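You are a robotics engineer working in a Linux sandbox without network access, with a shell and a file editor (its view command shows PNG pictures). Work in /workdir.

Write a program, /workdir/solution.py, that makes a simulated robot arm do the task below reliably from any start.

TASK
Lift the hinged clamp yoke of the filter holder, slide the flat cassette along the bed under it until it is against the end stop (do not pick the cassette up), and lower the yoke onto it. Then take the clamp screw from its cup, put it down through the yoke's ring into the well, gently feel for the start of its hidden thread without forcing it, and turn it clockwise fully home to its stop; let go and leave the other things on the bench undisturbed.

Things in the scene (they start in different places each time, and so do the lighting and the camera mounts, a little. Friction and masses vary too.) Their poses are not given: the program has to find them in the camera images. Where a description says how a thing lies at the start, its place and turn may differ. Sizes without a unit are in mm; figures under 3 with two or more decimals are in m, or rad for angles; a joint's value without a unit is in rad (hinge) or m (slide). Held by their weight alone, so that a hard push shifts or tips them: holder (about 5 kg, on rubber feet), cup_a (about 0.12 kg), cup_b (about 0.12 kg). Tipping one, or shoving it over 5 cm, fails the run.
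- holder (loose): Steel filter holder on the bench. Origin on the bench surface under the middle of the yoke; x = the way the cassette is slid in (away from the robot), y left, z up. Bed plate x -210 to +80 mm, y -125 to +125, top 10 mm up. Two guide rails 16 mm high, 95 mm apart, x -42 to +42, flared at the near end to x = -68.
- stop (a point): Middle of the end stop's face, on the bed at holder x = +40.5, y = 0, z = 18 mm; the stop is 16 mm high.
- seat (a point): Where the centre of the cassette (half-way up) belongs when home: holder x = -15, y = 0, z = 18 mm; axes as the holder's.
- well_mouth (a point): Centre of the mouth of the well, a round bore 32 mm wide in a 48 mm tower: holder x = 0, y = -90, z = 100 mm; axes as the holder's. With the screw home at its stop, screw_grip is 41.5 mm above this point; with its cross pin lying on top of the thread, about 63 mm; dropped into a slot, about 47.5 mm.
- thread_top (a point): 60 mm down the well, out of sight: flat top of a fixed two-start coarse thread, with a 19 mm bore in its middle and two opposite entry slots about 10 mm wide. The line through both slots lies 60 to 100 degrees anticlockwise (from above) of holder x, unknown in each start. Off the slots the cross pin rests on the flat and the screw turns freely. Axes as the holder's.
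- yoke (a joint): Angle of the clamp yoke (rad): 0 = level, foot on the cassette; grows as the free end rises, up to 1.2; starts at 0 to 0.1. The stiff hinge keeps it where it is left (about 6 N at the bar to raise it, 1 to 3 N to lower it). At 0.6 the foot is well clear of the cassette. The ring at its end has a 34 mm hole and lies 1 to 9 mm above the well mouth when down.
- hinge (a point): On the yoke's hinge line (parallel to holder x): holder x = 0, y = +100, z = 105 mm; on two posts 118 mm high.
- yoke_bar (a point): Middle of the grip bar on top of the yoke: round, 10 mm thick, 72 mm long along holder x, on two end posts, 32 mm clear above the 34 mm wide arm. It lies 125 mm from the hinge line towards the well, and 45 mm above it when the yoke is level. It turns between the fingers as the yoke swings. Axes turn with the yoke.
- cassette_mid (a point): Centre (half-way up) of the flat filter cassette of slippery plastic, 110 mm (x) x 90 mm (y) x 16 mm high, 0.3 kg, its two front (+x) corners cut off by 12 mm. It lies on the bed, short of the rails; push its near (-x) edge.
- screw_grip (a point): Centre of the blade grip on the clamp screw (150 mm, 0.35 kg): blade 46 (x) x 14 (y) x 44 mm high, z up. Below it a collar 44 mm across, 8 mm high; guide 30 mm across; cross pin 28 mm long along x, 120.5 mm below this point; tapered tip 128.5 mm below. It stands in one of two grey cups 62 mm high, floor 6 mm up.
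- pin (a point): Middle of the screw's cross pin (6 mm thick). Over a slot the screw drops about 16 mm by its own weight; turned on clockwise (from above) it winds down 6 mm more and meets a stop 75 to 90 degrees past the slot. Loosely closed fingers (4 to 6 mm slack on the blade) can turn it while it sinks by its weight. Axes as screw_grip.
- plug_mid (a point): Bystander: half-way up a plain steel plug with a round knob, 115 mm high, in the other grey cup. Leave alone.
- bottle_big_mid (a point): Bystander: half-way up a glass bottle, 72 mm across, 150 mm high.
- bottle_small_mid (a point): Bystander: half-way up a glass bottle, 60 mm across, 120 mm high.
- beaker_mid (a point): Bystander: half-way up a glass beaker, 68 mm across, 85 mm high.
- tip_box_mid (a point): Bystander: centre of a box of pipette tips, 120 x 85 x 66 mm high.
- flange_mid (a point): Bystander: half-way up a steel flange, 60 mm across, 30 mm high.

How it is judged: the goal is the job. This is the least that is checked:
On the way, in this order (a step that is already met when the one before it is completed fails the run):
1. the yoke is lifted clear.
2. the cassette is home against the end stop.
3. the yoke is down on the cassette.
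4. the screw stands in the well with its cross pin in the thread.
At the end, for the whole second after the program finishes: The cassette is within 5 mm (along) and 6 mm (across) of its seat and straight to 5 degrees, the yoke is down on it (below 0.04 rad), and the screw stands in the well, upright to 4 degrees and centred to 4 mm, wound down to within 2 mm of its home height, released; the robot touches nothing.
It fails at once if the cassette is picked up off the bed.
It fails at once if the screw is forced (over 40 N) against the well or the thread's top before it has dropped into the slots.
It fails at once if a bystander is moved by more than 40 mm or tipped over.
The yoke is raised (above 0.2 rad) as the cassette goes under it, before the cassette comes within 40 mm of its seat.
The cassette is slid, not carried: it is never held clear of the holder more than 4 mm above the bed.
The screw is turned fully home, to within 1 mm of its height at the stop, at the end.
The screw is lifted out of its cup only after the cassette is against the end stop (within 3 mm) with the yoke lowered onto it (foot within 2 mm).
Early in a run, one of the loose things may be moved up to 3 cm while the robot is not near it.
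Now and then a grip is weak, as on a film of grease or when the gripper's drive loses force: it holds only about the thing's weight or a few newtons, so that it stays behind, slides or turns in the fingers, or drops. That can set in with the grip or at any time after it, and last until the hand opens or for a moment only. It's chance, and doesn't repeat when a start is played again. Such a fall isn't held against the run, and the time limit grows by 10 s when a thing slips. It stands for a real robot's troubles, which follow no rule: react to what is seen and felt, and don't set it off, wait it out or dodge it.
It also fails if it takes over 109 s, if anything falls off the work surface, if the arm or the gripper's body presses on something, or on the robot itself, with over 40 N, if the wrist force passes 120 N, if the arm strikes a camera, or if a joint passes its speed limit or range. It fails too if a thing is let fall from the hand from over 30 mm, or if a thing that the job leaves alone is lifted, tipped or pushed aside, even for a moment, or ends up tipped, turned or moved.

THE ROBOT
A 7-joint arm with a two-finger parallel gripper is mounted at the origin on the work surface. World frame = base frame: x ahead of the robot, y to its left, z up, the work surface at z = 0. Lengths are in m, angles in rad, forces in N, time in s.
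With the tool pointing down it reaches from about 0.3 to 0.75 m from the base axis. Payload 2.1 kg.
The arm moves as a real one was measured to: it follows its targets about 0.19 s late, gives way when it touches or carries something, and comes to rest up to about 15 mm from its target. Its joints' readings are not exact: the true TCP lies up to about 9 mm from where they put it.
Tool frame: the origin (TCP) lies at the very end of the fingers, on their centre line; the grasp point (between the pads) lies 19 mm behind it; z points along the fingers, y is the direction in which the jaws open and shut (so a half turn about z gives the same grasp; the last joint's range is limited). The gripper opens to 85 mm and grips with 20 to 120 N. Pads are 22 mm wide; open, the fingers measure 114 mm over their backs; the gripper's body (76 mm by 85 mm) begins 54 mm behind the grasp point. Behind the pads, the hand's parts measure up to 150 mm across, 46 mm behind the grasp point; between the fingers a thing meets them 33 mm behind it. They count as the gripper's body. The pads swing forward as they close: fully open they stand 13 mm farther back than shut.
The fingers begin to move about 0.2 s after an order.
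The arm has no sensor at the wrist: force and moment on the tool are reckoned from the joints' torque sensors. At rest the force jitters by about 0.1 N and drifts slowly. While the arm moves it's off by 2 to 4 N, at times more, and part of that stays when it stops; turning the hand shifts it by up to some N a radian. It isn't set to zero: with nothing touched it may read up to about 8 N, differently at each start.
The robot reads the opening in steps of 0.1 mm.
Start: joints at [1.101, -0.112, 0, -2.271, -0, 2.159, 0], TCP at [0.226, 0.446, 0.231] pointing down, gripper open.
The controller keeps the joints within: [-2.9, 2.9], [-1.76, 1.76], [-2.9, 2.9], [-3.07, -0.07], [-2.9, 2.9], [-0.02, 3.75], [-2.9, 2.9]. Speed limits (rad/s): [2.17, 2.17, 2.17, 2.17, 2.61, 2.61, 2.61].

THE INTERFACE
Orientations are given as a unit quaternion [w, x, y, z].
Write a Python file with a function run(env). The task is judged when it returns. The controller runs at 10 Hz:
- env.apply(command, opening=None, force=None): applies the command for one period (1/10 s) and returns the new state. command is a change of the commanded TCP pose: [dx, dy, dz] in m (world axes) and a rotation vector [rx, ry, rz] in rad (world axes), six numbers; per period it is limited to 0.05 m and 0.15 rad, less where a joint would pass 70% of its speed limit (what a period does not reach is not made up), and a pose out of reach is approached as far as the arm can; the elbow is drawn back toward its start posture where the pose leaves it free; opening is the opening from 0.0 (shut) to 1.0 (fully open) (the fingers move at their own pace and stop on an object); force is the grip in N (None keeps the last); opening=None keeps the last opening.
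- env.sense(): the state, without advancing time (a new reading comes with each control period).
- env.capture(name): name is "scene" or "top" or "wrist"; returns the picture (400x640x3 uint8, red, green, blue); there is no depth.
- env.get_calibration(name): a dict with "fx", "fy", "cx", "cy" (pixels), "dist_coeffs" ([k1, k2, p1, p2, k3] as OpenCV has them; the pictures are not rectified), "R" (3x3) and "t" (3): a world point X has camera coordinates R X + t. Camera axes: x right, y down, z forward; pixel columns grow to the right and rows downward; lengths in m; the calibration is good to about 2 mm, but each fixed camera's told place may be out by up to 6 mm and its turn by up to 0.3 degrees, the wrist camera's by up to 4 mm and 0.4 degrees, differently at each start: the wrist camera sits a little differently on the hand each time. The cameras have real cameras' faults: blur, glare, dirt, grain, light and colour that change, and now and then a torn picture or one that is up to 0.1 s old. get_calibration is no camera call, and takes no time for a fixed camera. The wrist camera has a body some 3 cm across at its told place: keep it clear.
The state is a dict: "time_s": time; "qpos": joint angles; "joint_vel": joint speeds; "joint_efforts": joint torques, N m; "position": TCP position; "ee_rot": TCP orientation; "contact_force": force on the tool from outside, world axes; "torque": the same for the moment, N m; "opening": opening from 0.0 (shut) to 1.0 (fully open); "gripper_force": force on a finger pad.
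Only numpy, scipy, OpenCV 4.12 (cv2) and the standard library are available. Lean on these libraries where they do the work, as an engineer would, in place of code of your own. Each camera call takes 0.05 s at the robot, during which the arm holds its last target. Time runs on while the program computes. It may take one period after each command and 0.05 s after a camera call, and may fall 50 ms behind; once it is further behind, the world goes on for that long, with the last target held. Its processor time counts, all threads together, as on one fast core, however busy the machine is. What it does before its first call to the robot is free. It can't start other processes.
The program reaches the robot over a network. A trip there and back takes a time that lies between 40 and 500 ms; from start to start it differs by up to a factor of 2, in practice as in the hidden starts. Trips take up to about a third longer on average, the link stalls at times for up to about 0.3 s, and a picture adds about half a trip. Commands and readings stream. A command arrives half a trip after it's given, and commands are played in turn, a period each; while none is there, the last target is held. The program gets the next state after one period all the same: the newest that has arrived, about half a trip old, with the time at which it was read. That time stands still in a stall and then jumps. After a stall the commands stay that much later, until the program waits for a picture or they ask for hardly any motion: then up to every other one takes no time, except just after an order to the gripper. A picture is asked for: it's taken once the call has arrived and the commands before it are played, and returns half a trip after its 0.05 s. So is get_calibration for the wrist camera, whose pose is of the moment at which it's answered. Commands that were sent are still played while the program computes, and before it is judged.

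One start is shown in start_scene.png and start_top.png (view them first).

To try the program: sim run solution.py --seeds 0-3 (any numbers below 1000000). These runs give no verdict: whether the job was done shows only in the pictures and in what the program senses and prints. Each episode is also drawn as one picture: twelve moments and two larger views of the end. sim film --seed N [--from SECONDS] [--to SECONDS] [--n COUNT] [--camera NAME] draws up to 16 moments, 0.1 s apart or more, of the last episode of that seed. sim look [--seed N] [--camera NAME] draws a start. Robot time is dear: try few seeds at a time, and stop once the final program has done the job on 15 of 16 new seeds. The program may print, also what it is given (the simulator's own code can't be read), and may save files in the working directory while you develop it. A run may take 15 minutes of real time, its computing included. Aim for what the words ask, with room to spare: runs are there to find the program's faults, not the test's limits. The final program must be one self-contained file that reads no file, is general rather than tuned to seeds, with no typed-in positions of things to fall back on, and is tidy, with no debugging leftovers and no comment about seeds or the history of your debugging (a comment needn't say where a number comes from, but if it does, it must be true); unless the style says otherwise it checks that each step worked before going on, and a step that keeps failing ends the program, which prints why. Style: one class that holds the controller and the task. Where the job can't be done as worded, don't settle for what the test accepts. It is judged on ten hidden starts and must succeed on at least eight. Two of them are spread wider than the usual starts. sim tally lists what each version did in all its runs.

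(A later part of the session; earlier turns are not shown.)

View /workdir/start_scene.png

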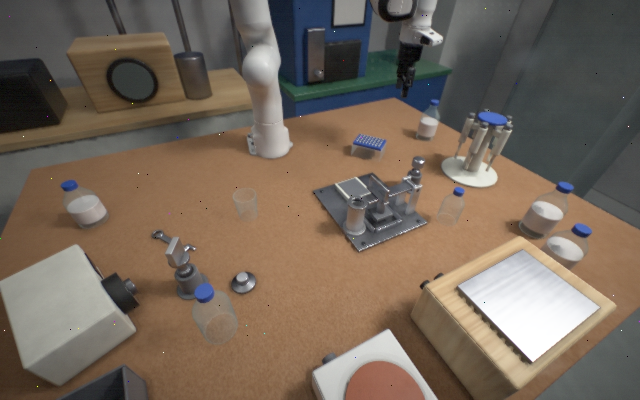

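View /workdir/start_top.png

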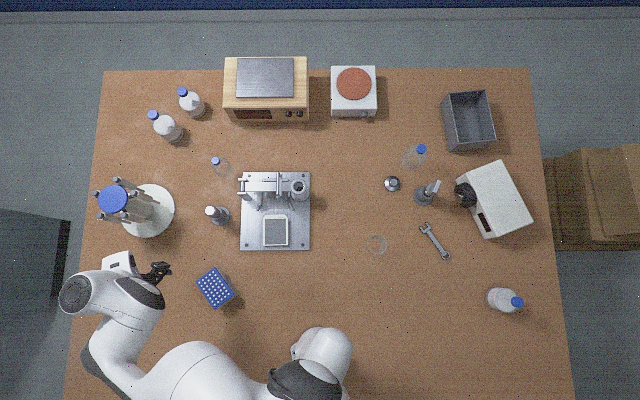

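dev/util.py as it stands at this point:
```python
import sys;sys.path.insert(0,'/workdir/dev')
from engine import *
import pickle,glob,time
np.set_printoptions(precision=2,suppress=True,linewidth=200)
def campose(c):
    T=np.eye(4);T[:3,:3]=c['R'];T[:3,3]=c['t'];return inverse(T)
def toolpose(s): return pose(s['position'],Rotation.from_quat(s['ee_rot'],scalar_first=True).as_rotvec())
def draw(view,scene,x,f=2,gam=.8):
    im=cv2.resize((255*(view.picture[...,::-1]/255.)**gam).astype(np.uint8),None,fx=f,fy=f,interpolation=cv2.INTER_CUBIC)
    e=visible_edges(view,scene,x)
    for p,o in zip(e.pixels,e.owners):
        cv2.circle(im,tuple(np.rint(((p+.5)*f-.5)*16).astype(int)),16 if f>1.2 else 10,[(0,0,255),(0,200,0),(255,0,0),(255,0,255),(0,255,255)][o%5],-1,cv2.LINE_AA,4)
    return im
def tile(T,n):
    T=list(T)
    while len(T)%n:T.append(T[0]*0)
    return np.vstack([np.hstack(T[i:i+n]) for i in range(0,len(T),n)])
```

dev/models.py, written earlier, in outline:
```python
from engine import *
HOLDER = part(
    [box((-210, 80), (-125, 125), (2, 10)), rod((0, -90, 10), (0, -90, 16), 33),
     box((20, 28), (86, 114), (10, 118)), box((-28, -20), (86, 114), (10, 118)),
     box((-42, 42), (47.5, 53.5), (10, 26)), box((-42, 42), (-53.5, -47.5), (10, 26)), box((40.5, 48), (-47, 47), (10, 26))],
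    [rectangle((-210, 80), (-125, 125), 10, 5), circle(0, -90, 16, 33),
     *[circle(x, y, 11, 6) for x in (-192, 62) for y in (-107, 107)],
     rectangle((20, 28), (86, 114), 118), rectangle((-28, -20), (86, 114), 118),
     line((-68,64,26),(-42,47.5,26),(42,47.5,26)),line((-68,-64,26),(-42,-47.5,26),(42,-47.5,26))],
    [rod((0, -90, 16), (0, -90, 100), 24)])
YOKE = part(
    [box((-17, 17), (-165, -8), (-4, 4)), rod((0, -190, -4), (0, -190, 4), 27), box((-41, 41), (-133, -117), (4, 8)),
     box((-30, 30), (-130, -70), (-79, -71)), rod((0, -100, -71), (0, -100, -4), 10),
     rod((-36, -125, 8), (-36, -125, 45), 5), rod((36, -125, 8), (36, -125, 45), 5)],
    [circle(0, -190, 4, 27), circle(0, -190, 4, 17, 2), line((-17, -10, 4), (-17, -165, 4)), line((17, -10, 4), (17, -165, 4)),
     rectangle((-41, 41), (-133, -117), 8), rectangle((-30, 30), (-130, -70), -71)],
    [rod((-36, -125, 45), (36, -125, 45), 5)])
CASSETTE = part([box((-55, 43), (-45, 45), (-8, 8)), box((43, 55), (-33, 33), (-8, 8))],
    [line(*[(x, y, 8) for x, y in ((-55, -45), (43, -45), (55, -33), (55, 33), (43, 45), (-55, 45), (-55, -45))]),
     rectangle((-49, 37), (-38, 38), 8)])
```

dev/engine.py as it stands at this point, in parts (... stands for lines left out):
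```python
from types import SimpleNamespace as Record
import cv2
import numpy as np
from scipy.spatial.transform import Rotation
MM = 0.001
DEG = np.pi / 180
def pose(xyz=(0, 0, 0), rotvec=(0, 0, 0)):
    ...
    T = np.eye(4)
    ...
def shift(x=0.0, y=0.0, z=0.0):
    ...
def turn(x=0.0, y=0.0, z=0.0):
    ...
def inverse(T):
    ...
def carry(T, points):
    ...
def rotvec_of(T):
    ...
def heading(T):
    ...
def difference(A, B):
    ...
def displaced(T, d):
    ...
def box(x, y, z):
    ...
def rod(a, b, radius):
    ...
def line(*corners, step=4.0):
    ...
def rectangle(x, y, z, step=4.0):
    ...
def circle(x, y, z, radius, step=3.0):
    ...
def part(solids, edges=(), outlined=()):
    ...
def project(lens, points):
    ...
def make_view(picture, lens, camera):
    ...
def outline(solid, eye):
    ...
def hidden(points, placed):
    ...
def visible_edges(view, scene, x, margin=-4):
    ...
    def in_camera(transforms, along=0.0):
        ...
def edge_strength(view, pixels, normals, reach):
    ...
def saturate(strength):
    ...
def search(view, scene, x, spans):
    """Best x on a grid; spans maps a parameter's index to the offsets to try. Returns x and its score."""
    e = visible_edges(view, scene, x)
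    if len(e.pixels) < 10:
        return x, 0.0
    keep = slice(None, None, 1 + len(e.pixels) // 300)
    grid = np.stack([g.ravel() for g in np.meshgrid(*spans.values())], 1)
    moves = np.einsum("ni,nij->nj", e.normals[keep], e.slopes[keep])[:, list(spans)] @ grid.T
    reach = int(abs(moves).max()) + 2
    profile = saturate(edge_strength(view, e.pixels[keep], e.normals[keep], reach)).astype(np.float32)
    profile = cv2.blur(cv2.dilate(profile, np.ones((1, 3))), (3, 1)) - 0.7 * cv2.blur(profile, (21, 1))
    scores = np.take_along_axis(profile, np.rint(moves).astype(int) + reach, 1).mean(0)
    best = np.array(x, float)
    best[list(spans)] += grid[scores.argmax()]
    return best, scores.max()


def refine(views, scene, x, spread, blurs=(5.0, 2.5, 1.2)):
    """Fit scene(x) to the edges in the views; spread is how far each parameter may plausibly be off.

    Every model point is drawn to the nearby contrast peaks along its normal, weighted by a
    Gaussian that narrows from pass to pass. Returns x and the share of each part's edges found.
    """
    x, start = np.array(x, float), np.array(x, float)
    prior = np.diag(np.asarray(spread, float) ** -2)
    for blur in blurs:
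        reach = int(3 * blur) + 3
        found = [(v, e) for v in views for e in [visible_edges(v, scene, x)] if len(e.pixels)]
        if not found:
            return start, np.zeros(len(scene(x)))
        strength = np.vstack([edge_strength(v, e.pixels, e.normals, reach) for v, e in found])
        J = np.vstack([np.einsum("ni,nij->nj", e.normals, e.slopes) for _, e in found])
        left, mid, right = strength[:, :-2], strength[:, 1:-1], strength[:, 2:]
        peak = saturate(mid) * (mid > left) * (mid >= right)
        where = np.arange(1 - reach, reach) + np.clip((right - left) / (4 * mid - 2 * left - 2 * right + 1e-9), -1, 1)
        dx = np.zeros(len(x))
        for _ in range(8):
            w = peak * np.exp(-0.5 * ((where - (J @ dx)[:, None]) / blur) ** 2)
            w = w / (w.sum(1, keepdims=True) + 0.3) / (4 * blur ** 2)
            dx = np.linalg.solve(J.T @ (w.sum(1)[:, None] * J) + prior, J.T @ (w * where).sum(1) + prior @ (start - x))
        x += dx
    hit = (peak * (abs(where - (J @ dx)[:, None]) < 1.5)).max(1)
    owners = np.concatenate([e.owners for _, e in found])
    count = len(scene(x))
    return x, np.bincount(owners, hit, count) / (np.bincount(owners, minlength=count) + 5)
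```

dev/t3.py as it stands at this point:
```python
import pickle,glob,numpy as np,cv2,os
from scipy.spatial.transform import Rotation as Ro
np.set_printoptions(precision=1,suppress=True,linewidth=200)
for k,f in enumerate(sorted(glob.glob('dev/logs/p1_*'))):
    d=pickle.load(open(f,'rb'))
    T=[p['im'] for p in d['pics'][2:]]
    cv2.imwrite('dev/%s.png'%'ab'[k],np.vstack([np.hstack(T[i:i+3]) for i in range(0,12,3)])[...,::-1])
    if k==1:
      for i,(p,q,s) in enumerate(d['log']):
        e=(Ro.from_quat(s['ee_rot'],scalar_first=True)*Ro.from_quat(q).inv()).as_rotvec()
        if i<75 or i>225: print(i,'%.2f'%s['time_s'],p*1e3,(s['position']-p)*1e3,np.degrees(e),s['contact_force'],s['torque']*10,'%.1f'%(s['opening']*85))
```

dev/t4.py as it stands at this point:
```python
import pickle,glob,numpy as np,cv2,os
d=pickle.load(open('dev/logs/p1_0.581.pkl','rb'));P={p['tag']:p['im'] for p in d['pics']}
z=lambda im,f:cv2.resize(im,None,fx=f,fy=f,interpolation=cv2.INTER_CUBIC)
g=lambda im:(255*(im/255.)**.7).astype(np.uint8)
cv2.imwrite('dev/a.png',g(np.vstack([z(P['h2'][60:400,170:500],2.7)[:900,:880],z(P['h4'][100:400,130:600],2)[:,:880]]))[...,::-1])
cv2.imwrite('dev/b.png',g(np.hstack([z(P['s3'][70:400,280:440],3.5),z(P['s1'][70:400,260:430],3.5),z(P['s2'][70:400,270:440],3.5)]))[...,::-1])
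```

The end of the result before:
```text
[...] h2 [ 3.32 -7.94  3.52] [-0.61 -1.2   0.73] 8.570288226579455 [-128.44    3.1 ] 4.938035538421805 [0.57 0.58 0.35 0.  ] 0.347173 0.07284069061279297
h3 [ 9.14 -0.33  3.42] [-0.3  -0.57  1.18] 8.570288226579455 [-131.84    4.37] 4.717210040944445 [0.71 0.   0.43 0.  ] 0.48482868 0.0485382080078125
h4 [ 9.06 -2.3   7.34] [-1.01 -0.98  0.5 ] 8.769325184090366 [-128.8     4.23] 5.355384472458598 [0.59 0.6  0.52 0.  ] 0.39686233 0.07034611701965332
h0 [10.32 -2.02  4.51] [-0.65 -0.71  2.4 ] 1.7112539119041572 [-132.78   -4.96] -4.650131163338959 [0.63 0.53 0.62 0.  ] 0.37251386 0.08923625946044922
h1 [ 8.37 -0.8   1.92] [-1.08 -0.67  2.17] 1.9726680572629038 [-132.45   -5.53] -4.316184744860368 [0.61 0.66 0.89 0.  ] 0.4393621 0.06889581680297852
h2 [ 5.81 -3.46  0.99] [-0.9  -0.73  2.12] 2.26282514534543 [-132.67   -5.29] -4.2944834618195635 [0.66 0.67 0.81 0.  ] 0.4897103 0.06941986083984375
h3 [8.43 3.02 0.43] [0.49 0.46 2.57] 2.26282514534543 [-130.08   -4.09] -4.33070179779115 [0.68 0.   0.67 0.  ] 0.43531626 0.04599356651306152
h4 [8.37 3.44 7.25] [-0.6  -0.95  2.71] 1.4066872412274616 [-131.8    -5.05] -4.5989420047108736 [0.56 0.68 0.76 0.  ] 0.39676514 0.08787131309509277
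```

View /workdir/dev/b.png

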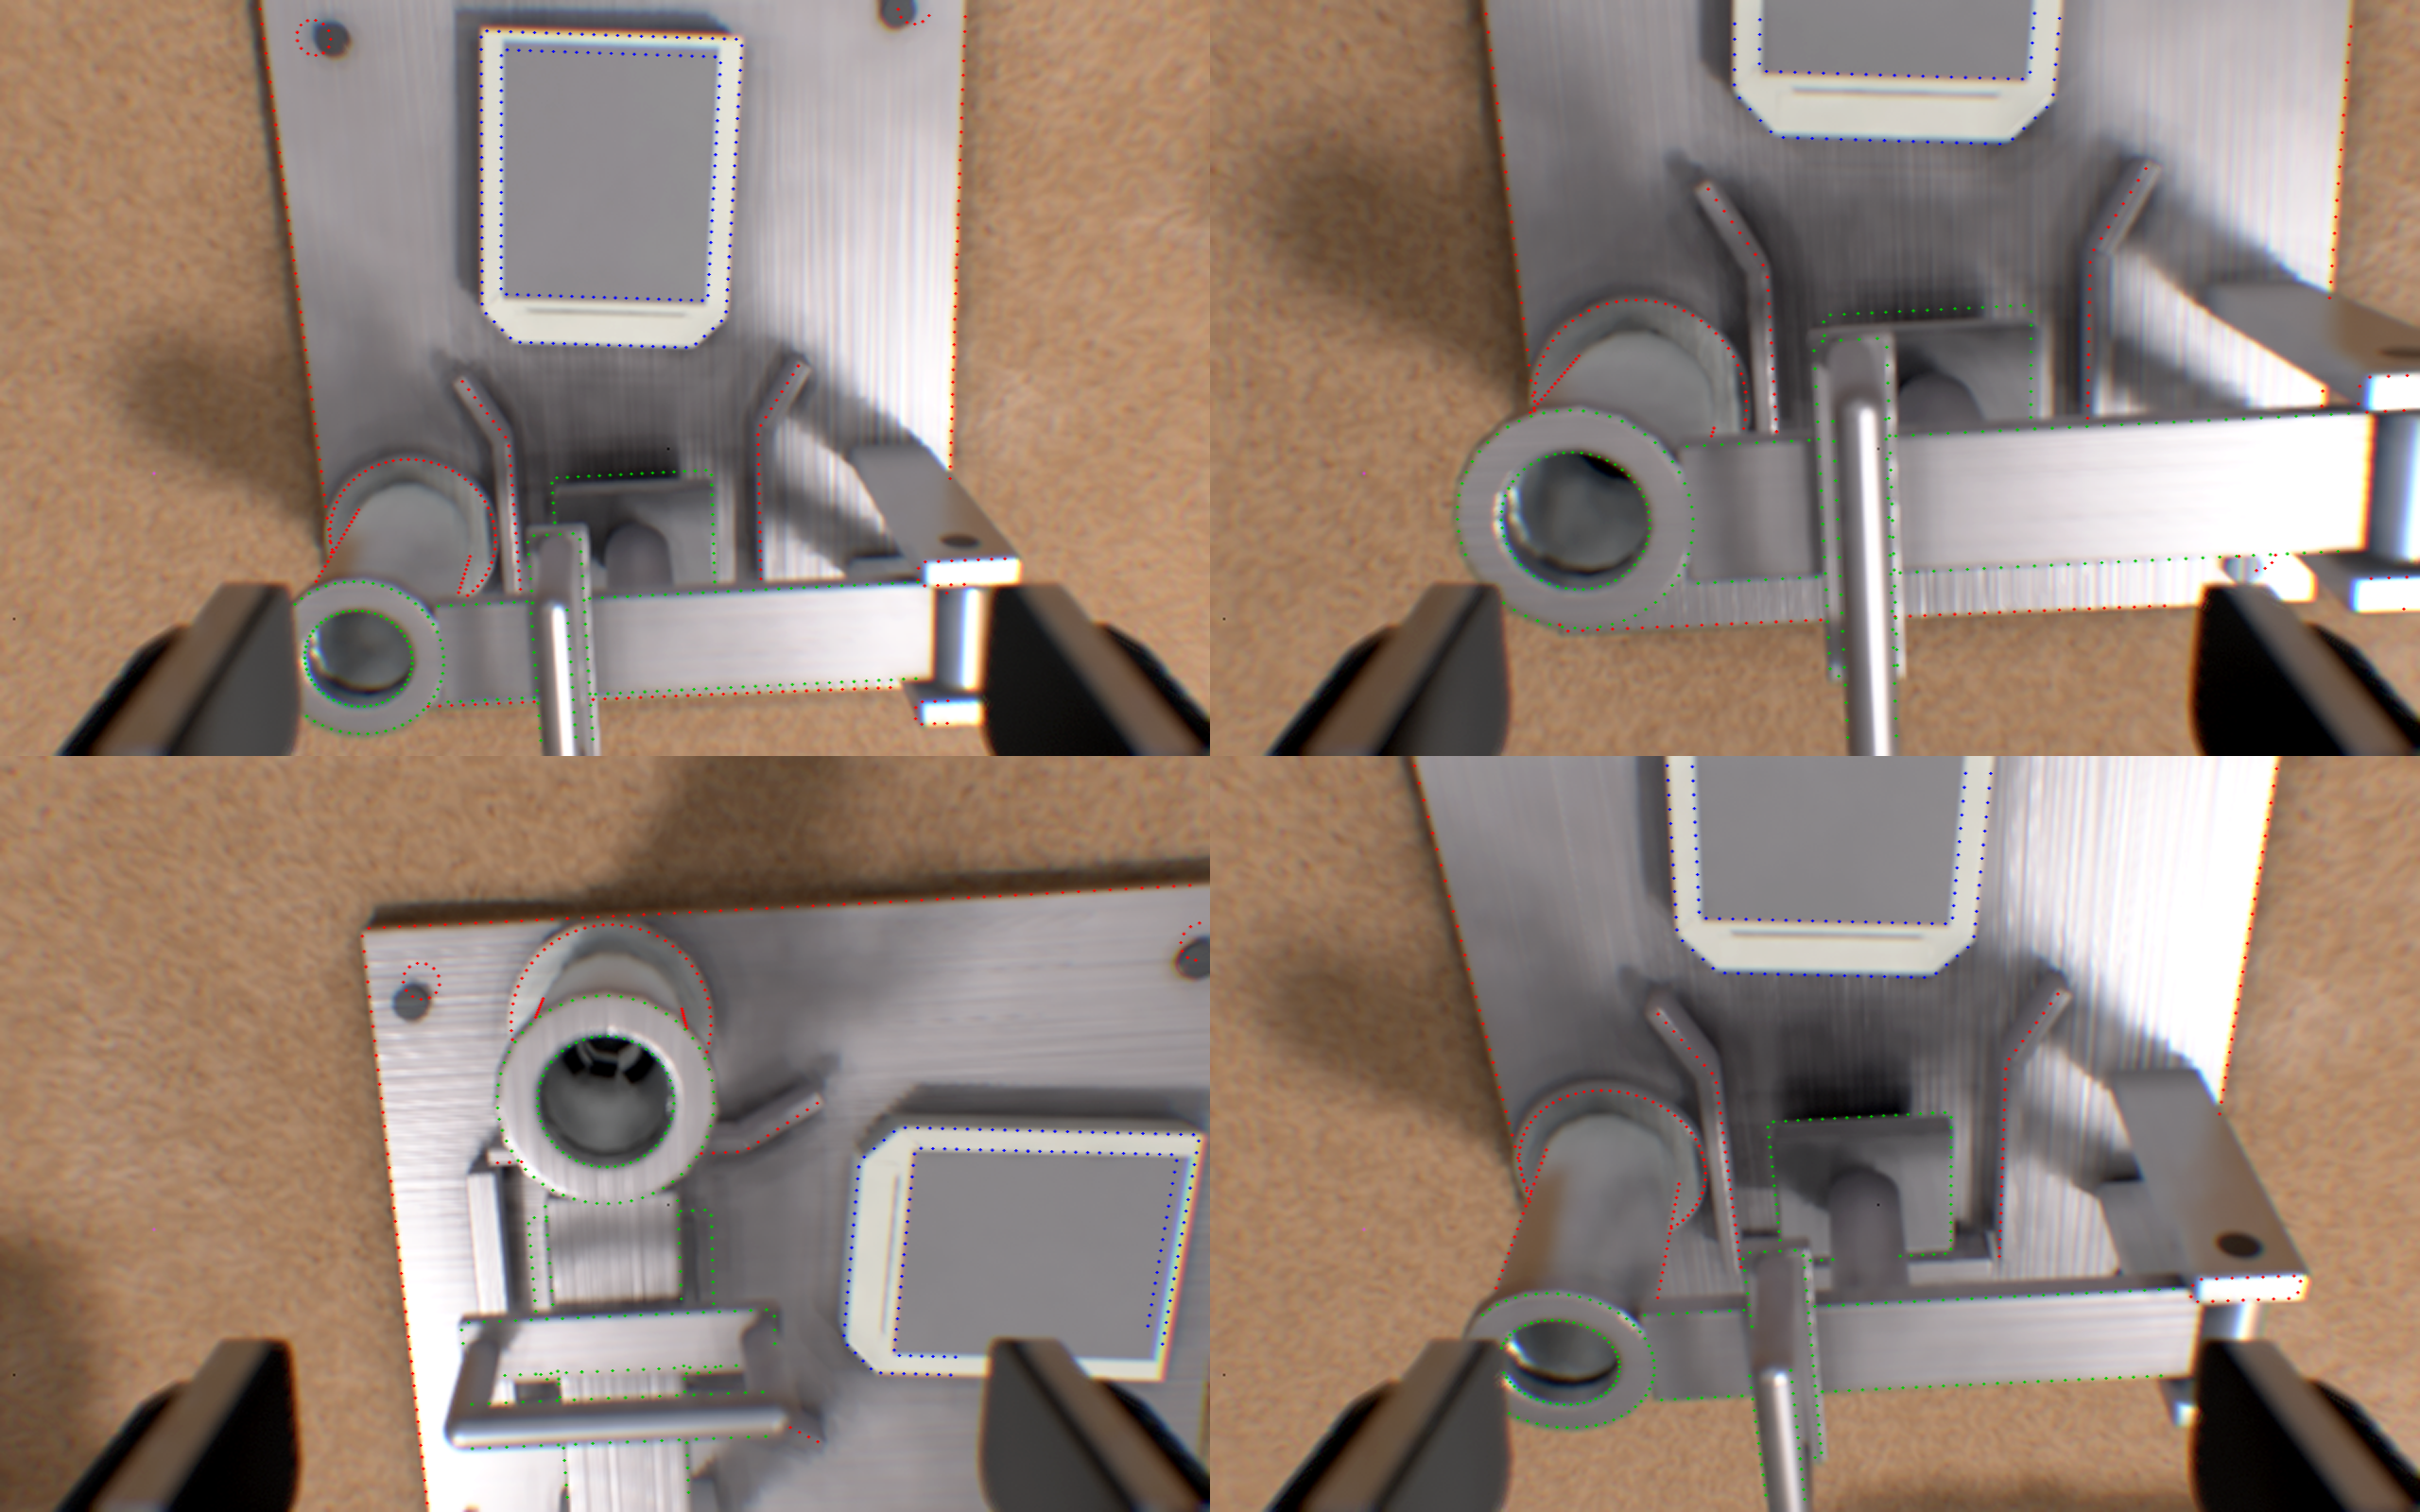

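```bash
cd /workdir; cat > dev/bundle.py <<'E'
from util import *
import engine
def bundle(views,build,dims,local,spread,iters=(3,2,2,1.5,1.2,1.2),dsig=3.):
    """views[i], build(dims,i,x)->scene ; local[i] x ; dims dict (mm)"""
    names=list(dims);d=np.array([dims[k] for k in names],float);d0=d.copy();l0=[l.copy() for l in local]
    for blur in iters:
        reach=int(3*blur)+3;S=np.diag(np.full(len(d),dsig**-2));b=S@(d0-d);back=[]
        for i,v in enumerate(views):
            D=dict(zip(names,d));x=local[i];sc=build(D,i);cam=inverse(v.camera)
            e=visible_edges(v,sc,x)
            def allpix(D):
                out=[]
                for p,T in build(D,i)(x):
                    T=cam@T;ed=np.vstack([p.edges]+[outline(s,inverse(T)[:3,3]) for s in p.outlined]);out.append(carry(T,ed[:,:3]))
                return project(v.lens,np.vstack(out))
            P=allpix(D);idx=[np.argmin(abs(P-q).sum(1)) for q in e.pixels]
            Jd=[]
            for k in names:
                for h in (1e-5,-1e-5):
                    Q=allpix({**D,k:D[k]+h})
                    if Q.shape==P.shape:break
                Jd.append((((Q-P)/h)[idx]*e.normals).sum(1))
            Jd=np.array(Jd).T;J=np.einsum('ni,nij->nj',e.normals,e.slopes)
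            st=edge_strength(v,e.pixels,e.normals,reach);left,mid,right=st[:,:-2],st[:,1:-1],st[:,2:]
            peak=saturate(mid)*(mid>left)*(mid>=right)
            where=np.arange(1-reach,reach)+np.clip((right-left)/(4*mid-2*left-2*right+1e-9),-1,1)
            w=peak*np.exp(-.5*(where/blur)**2);w=w/(w.sum(1,keepdims=True)+.3)/(4*blur**2);W=w.sum(1);r=(w*where).sum(1)
            pr=np.diag(np.array(spread,float)**-2)
            A=np.linalg.inv(J.T@(W[:,None]*J)+pr);B=J.T@(W[:,None]*Jd);g=J.T@r+pr@(l0[i]-x)
            S+=Jd.T@(W[:,None]*Jd)-B.T@A@B;b+=Jd.T@r-B.T@A@g;back.append((A,B,g))
        dd=np.linalg.solve(S,b);d+=dd
        for i,(A,B,g) in enumerate(back):local[i]=local[i]+A@(g-B@dd)
    sd=np.sqrt(np.diag(np.linalg.inv(S)))
    print('  '.join('%s=%.1f(%.1f)'%z for z in zip(names,d,sd)))
    return dict(zip(names,d)),local
def hmodel(D):
    D=Record(**D)
    HOLDER = part(
    [box((-210, 80), (-125, 125), (2, 10)), rod((0, -90, 10), (0, -90, D.fz), D.fr),
     box((20, 28), (86, 114), (10, 118)), box((-28, -20), (86, 114), (10, 118))],
    [rectangle((-210-D.pe, 80+D.pe), (-125-D.pe, 125+D.pe), 10, 5), circle(0, -90, D.fz, D.fr),
     *[circle(x, y, 11, D.br) for x in (D.b0, D.b1) for y in (-D.by, D.by)],
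     rectangle((D.p0, D.p1), (100-D.py, 100+D.py), 118), rectangle((-D.p1, -D.p0), (100-D.py, 100+D.py), 118),
     *[line((-68,k*D.r2,26),(-42,k*D.r0,26),(42,k*D.r0,26)) for k in (1,-1)],*[line((-65,k*D.r3,26),(-40,k*D.r1,26),(42,k*D.r1,26)) for k in (1,-1)]],
    [rod((0, -90, 16), (0, -90, 100), 24)])
    YOKE = part(
    [box((-17, 17), (-165, -8), (-4, D.az)), rod((0, -190, -4), (0, -190, D.rz), D.ro), box((-41, 41), (-133, -117), (4, D.cz)),
     box((-D.fx, D.fx), (-100-D.fy, -100+D.fy), (-79, D.ftz)), rod((0, -100, -71), (0, -100, -4), 10),
     rod((-36, -125, 8), (-36, -125, 45), 5), rod((36, -125, 8), (36, -125, 45), 5)],
    [circle(0, -190, D.rz, D.ro), circle(0, -190, D.rz, D.ri, 2), line((-D.aw, -10, D.az), (-D.aw, -165, D.az)), line((D.aw, -10, D.az), (D.aw, -165, D.az)),
     rectangle((-D.cx, D.cx), (-125-D.cy, -125+D.cy), D.cz), rectangle((-D.fx, D.fx), (-100-D.fy, -100+D.fy), D.ftz)],
    [rod((-36, -125, 45), (36, -125, 45), 5)])
    e=D.ce
    CASSETTE = part([box((-55, 43), (-45, 45), (-8, 8)), box((43, 55), (-33, 33), (-8, 8))],
    [line(*[(x, y, 8) for x, y in ((-55-e, -45-e), (43, -45-e), (55+e, -33), (55+e, 33), (43, 45+e), (-55-e, 45+e), (-55-e, -45-e))]),
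     rectangle((D.w0, D.w1), (-D.wy, D.wy), 8)])
    return HOLDER,YOKE,CASSETTE
HD0=dict(fz=16,fr=33,pe=0,br=5.7,b0=-190,b1=65,by=101,p0=20,p1=28,py=14,r0=47.5,r1=53.5,r2=62,r3=67,az=4,rz=4,ro=27,ri=17,cz=8,cx=41,cy=8,fx=30,fy=30,ftz=-71,aw=17,ce=0,w0=-50,w1=37,wy=38)
E
cat > dev/t6.py <<'E'
from bundle import *
from models import hand
import functools
V=[];L=[];B=[];HDm=hand(85,13)
hm=functools.lru_cache(200)(lambda t:hmodel(dict(t)))
def build(D,i):
    H,tool=B[i];HO,YO,CA=hm(tuple(D.items()))
    def scene(x):
        h=H@pose(x[:3],x[3:6])
        return [(HO,h),(YO,h@pose((0,.1,.105),(-x[6],0,0))),(CA,h@pose((x[7],x[8],.018),(0,0,x[9]))),(HDm,tool)]
    return scene
SP=[.01,.01,.005,.01,.01,.02,.05,.005,.005,.05]
for k,f in enumerate(sorted(glob.glob('dev/logs/p1_*'))):
    d=pickle.load(open(f,'rb'));P={p['tag']:p for p in d['pics']}
    H=pose((*d['h'][:2],0),(0,0,d['h'][2]));c=np.array([-.14,0,0]);a=.05
    for tag in ['h0','h1','h2','h3','h4']:
        p=P[tag];v=make_view(p['im'],p['cal'],campose(p['cal']));B.append((H,toolpose(p['s'])));scene=build(HD0,len(V))
        x=np.r_[np.zeros(6),a,c];r=np.arange(-.02,.0201,.001)
        x,s=search(v,scene,x,{0:r,1:r,5:np.arange(-.04,.041,.01)})
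        if tag=='h0': x,s2=search(v,lambda x:scene(x)[2:],x,{7:r,8:r,9:np.arange(-.12,.121,.02)})
        x,q=refine([v],scene,x,SP,(4,3,2,1.2));a=x[6];c=x[7:];V.append(v);L.append(x)
D,L=bundle(V,build,HD0,L,SP,(3,3,2,2,1.5,1.5,1.2,1.2,1.2,1.2))
for x in L:print(x[:3]*1e3,x[3:6]/DEG,x[6]*100,x[7:9]*1e3,x[9]/DEG)
cv2.imwrite('dev/a.png',tile([draw(V[i],build(D,i),L[i],1.6) for i in (1,2,3,4,7,9)],2))
E
python3 dev/t6.py
cat > dev/t7.py <<'E'
from util import *
import os
d=pickle.load(open('dev/logs/p1_0.581.pkl','rb'));P={p['tag']:p for p in d['pics']}
d2=pickle.load(open('dev/logs/p1_0.556.pkl','rb'));Q={p['tag']:p for p in d2['pics']}
T=[]
for p,g,b in ((P['s0'],85,13),(Q['s0'],85,13),(Q['c14'],14,.3),(Q['c0'],0,0)):
    v=make_view(p['im'],p['cal'],campose(p['cal']))
    F=part([box((0,1),(0,1),(-200,-199))],[e for k in(1,-1) for e in (line((11,k*g/2,-b),(-11,k*g/2,-b),(-11,k*(g/2+7),-b),(-11,k*(g/2+7),-b-20),step=1),line((11,k*g/2,-b),(11,k*g/2,-b-20),step=1),line((-11,k*g/2,-b),(-11,k*g/2,-b-20),step=1))])
    T.append(draw(v,lambda x:[(F,toolpose(p['s']))],np.zeros(1),3,.6)[800:])
cv2.imwrite('dev/b.png',np.vstack(T))
E
python3 dev/t7.py
```

View /workdir/dev/a.png

View /workdir/dev/b.png

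```text
fz=15.6(0.5)  fr=34.2(0.1)  pe=-0.8(0.1)  br=6.1(0.1)  b0=-190.4(0.3)  b1=65.2(0.5)  by=100.7(0.2)  p0=19.1(0.3)  p1=28.7(0.3)  py=14.1(0.3)  r0=47.4(0.1)  r1=53.4(0.1)  r2=61.9(0.3)  r3=66.5(0.3)  az=4.8(0.3)  rz=4.8(0.4)  ro=27.4(0.1)  ri=16.9(0.1)  cz=9.1(0.4)  cx=41.7(0.3)  cy=9.0(0.1)  fx=28.7(0.3)  fy=29.9(0.2)  ftz=-70.5(0.6)  aw=17.0(0.1)  ce=0.5(0.1)  w0=-51.0(0.2)  w1=38.8(0.2)  wy=36.9(0.1)
[11.45 -7.57  6.14] [-1.19 -1.22  0.54] 7.6227806061271774 [-129.91    3.94] 4.875477385341825
[ 8.7  -6.44  4.45] [-1.25 -1.24  0.99] 7.67784537301089 [-129.88    4.02] 4.945129550175633
[ 3.97 -8.44  4.23] [-0.89 -1.57  0.78] 7.866905561220057 [-129.99    3.95] 4.8678342027836905
[ 8.51 -0.05  7.19] [-0.65 -1.27  1.15] 8.58419518036149 [-129.81    3.89] 4.781264660419604
[ 8.12 -1.74  9.08] [-1.06 -1.3   0.94] 7.714867751006247 [-129.45    4.02] 4.91123889934305
[10.13 -1.84  6.62] [-0.71 -0.89  2.42] 0.7740910920938101 [-133.27   -5.01] -4.547677186934398
[ 8.03 -0.45  4.58] [-1.29 -0.83  2.41] 0.4671298987574036 [-133.37   -5.44] -4.521070661804486
[ 5.63 -4.03  3.57] [-1.21 -0.72  2.28] 0.6636297654842389 [-133.52   -5.43] -4.416198929406717
[7.98 3.92 8.07] [-0.4  -1.5   2.62] 1.9547580564822697 [-132.7   -4.9] -4.469207013207431
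[6.88 3.48 8.64] [-0.9  -0.96  2.58] 0.8383675599482807 [-132.21   -5.35] -4.577098292590916
```

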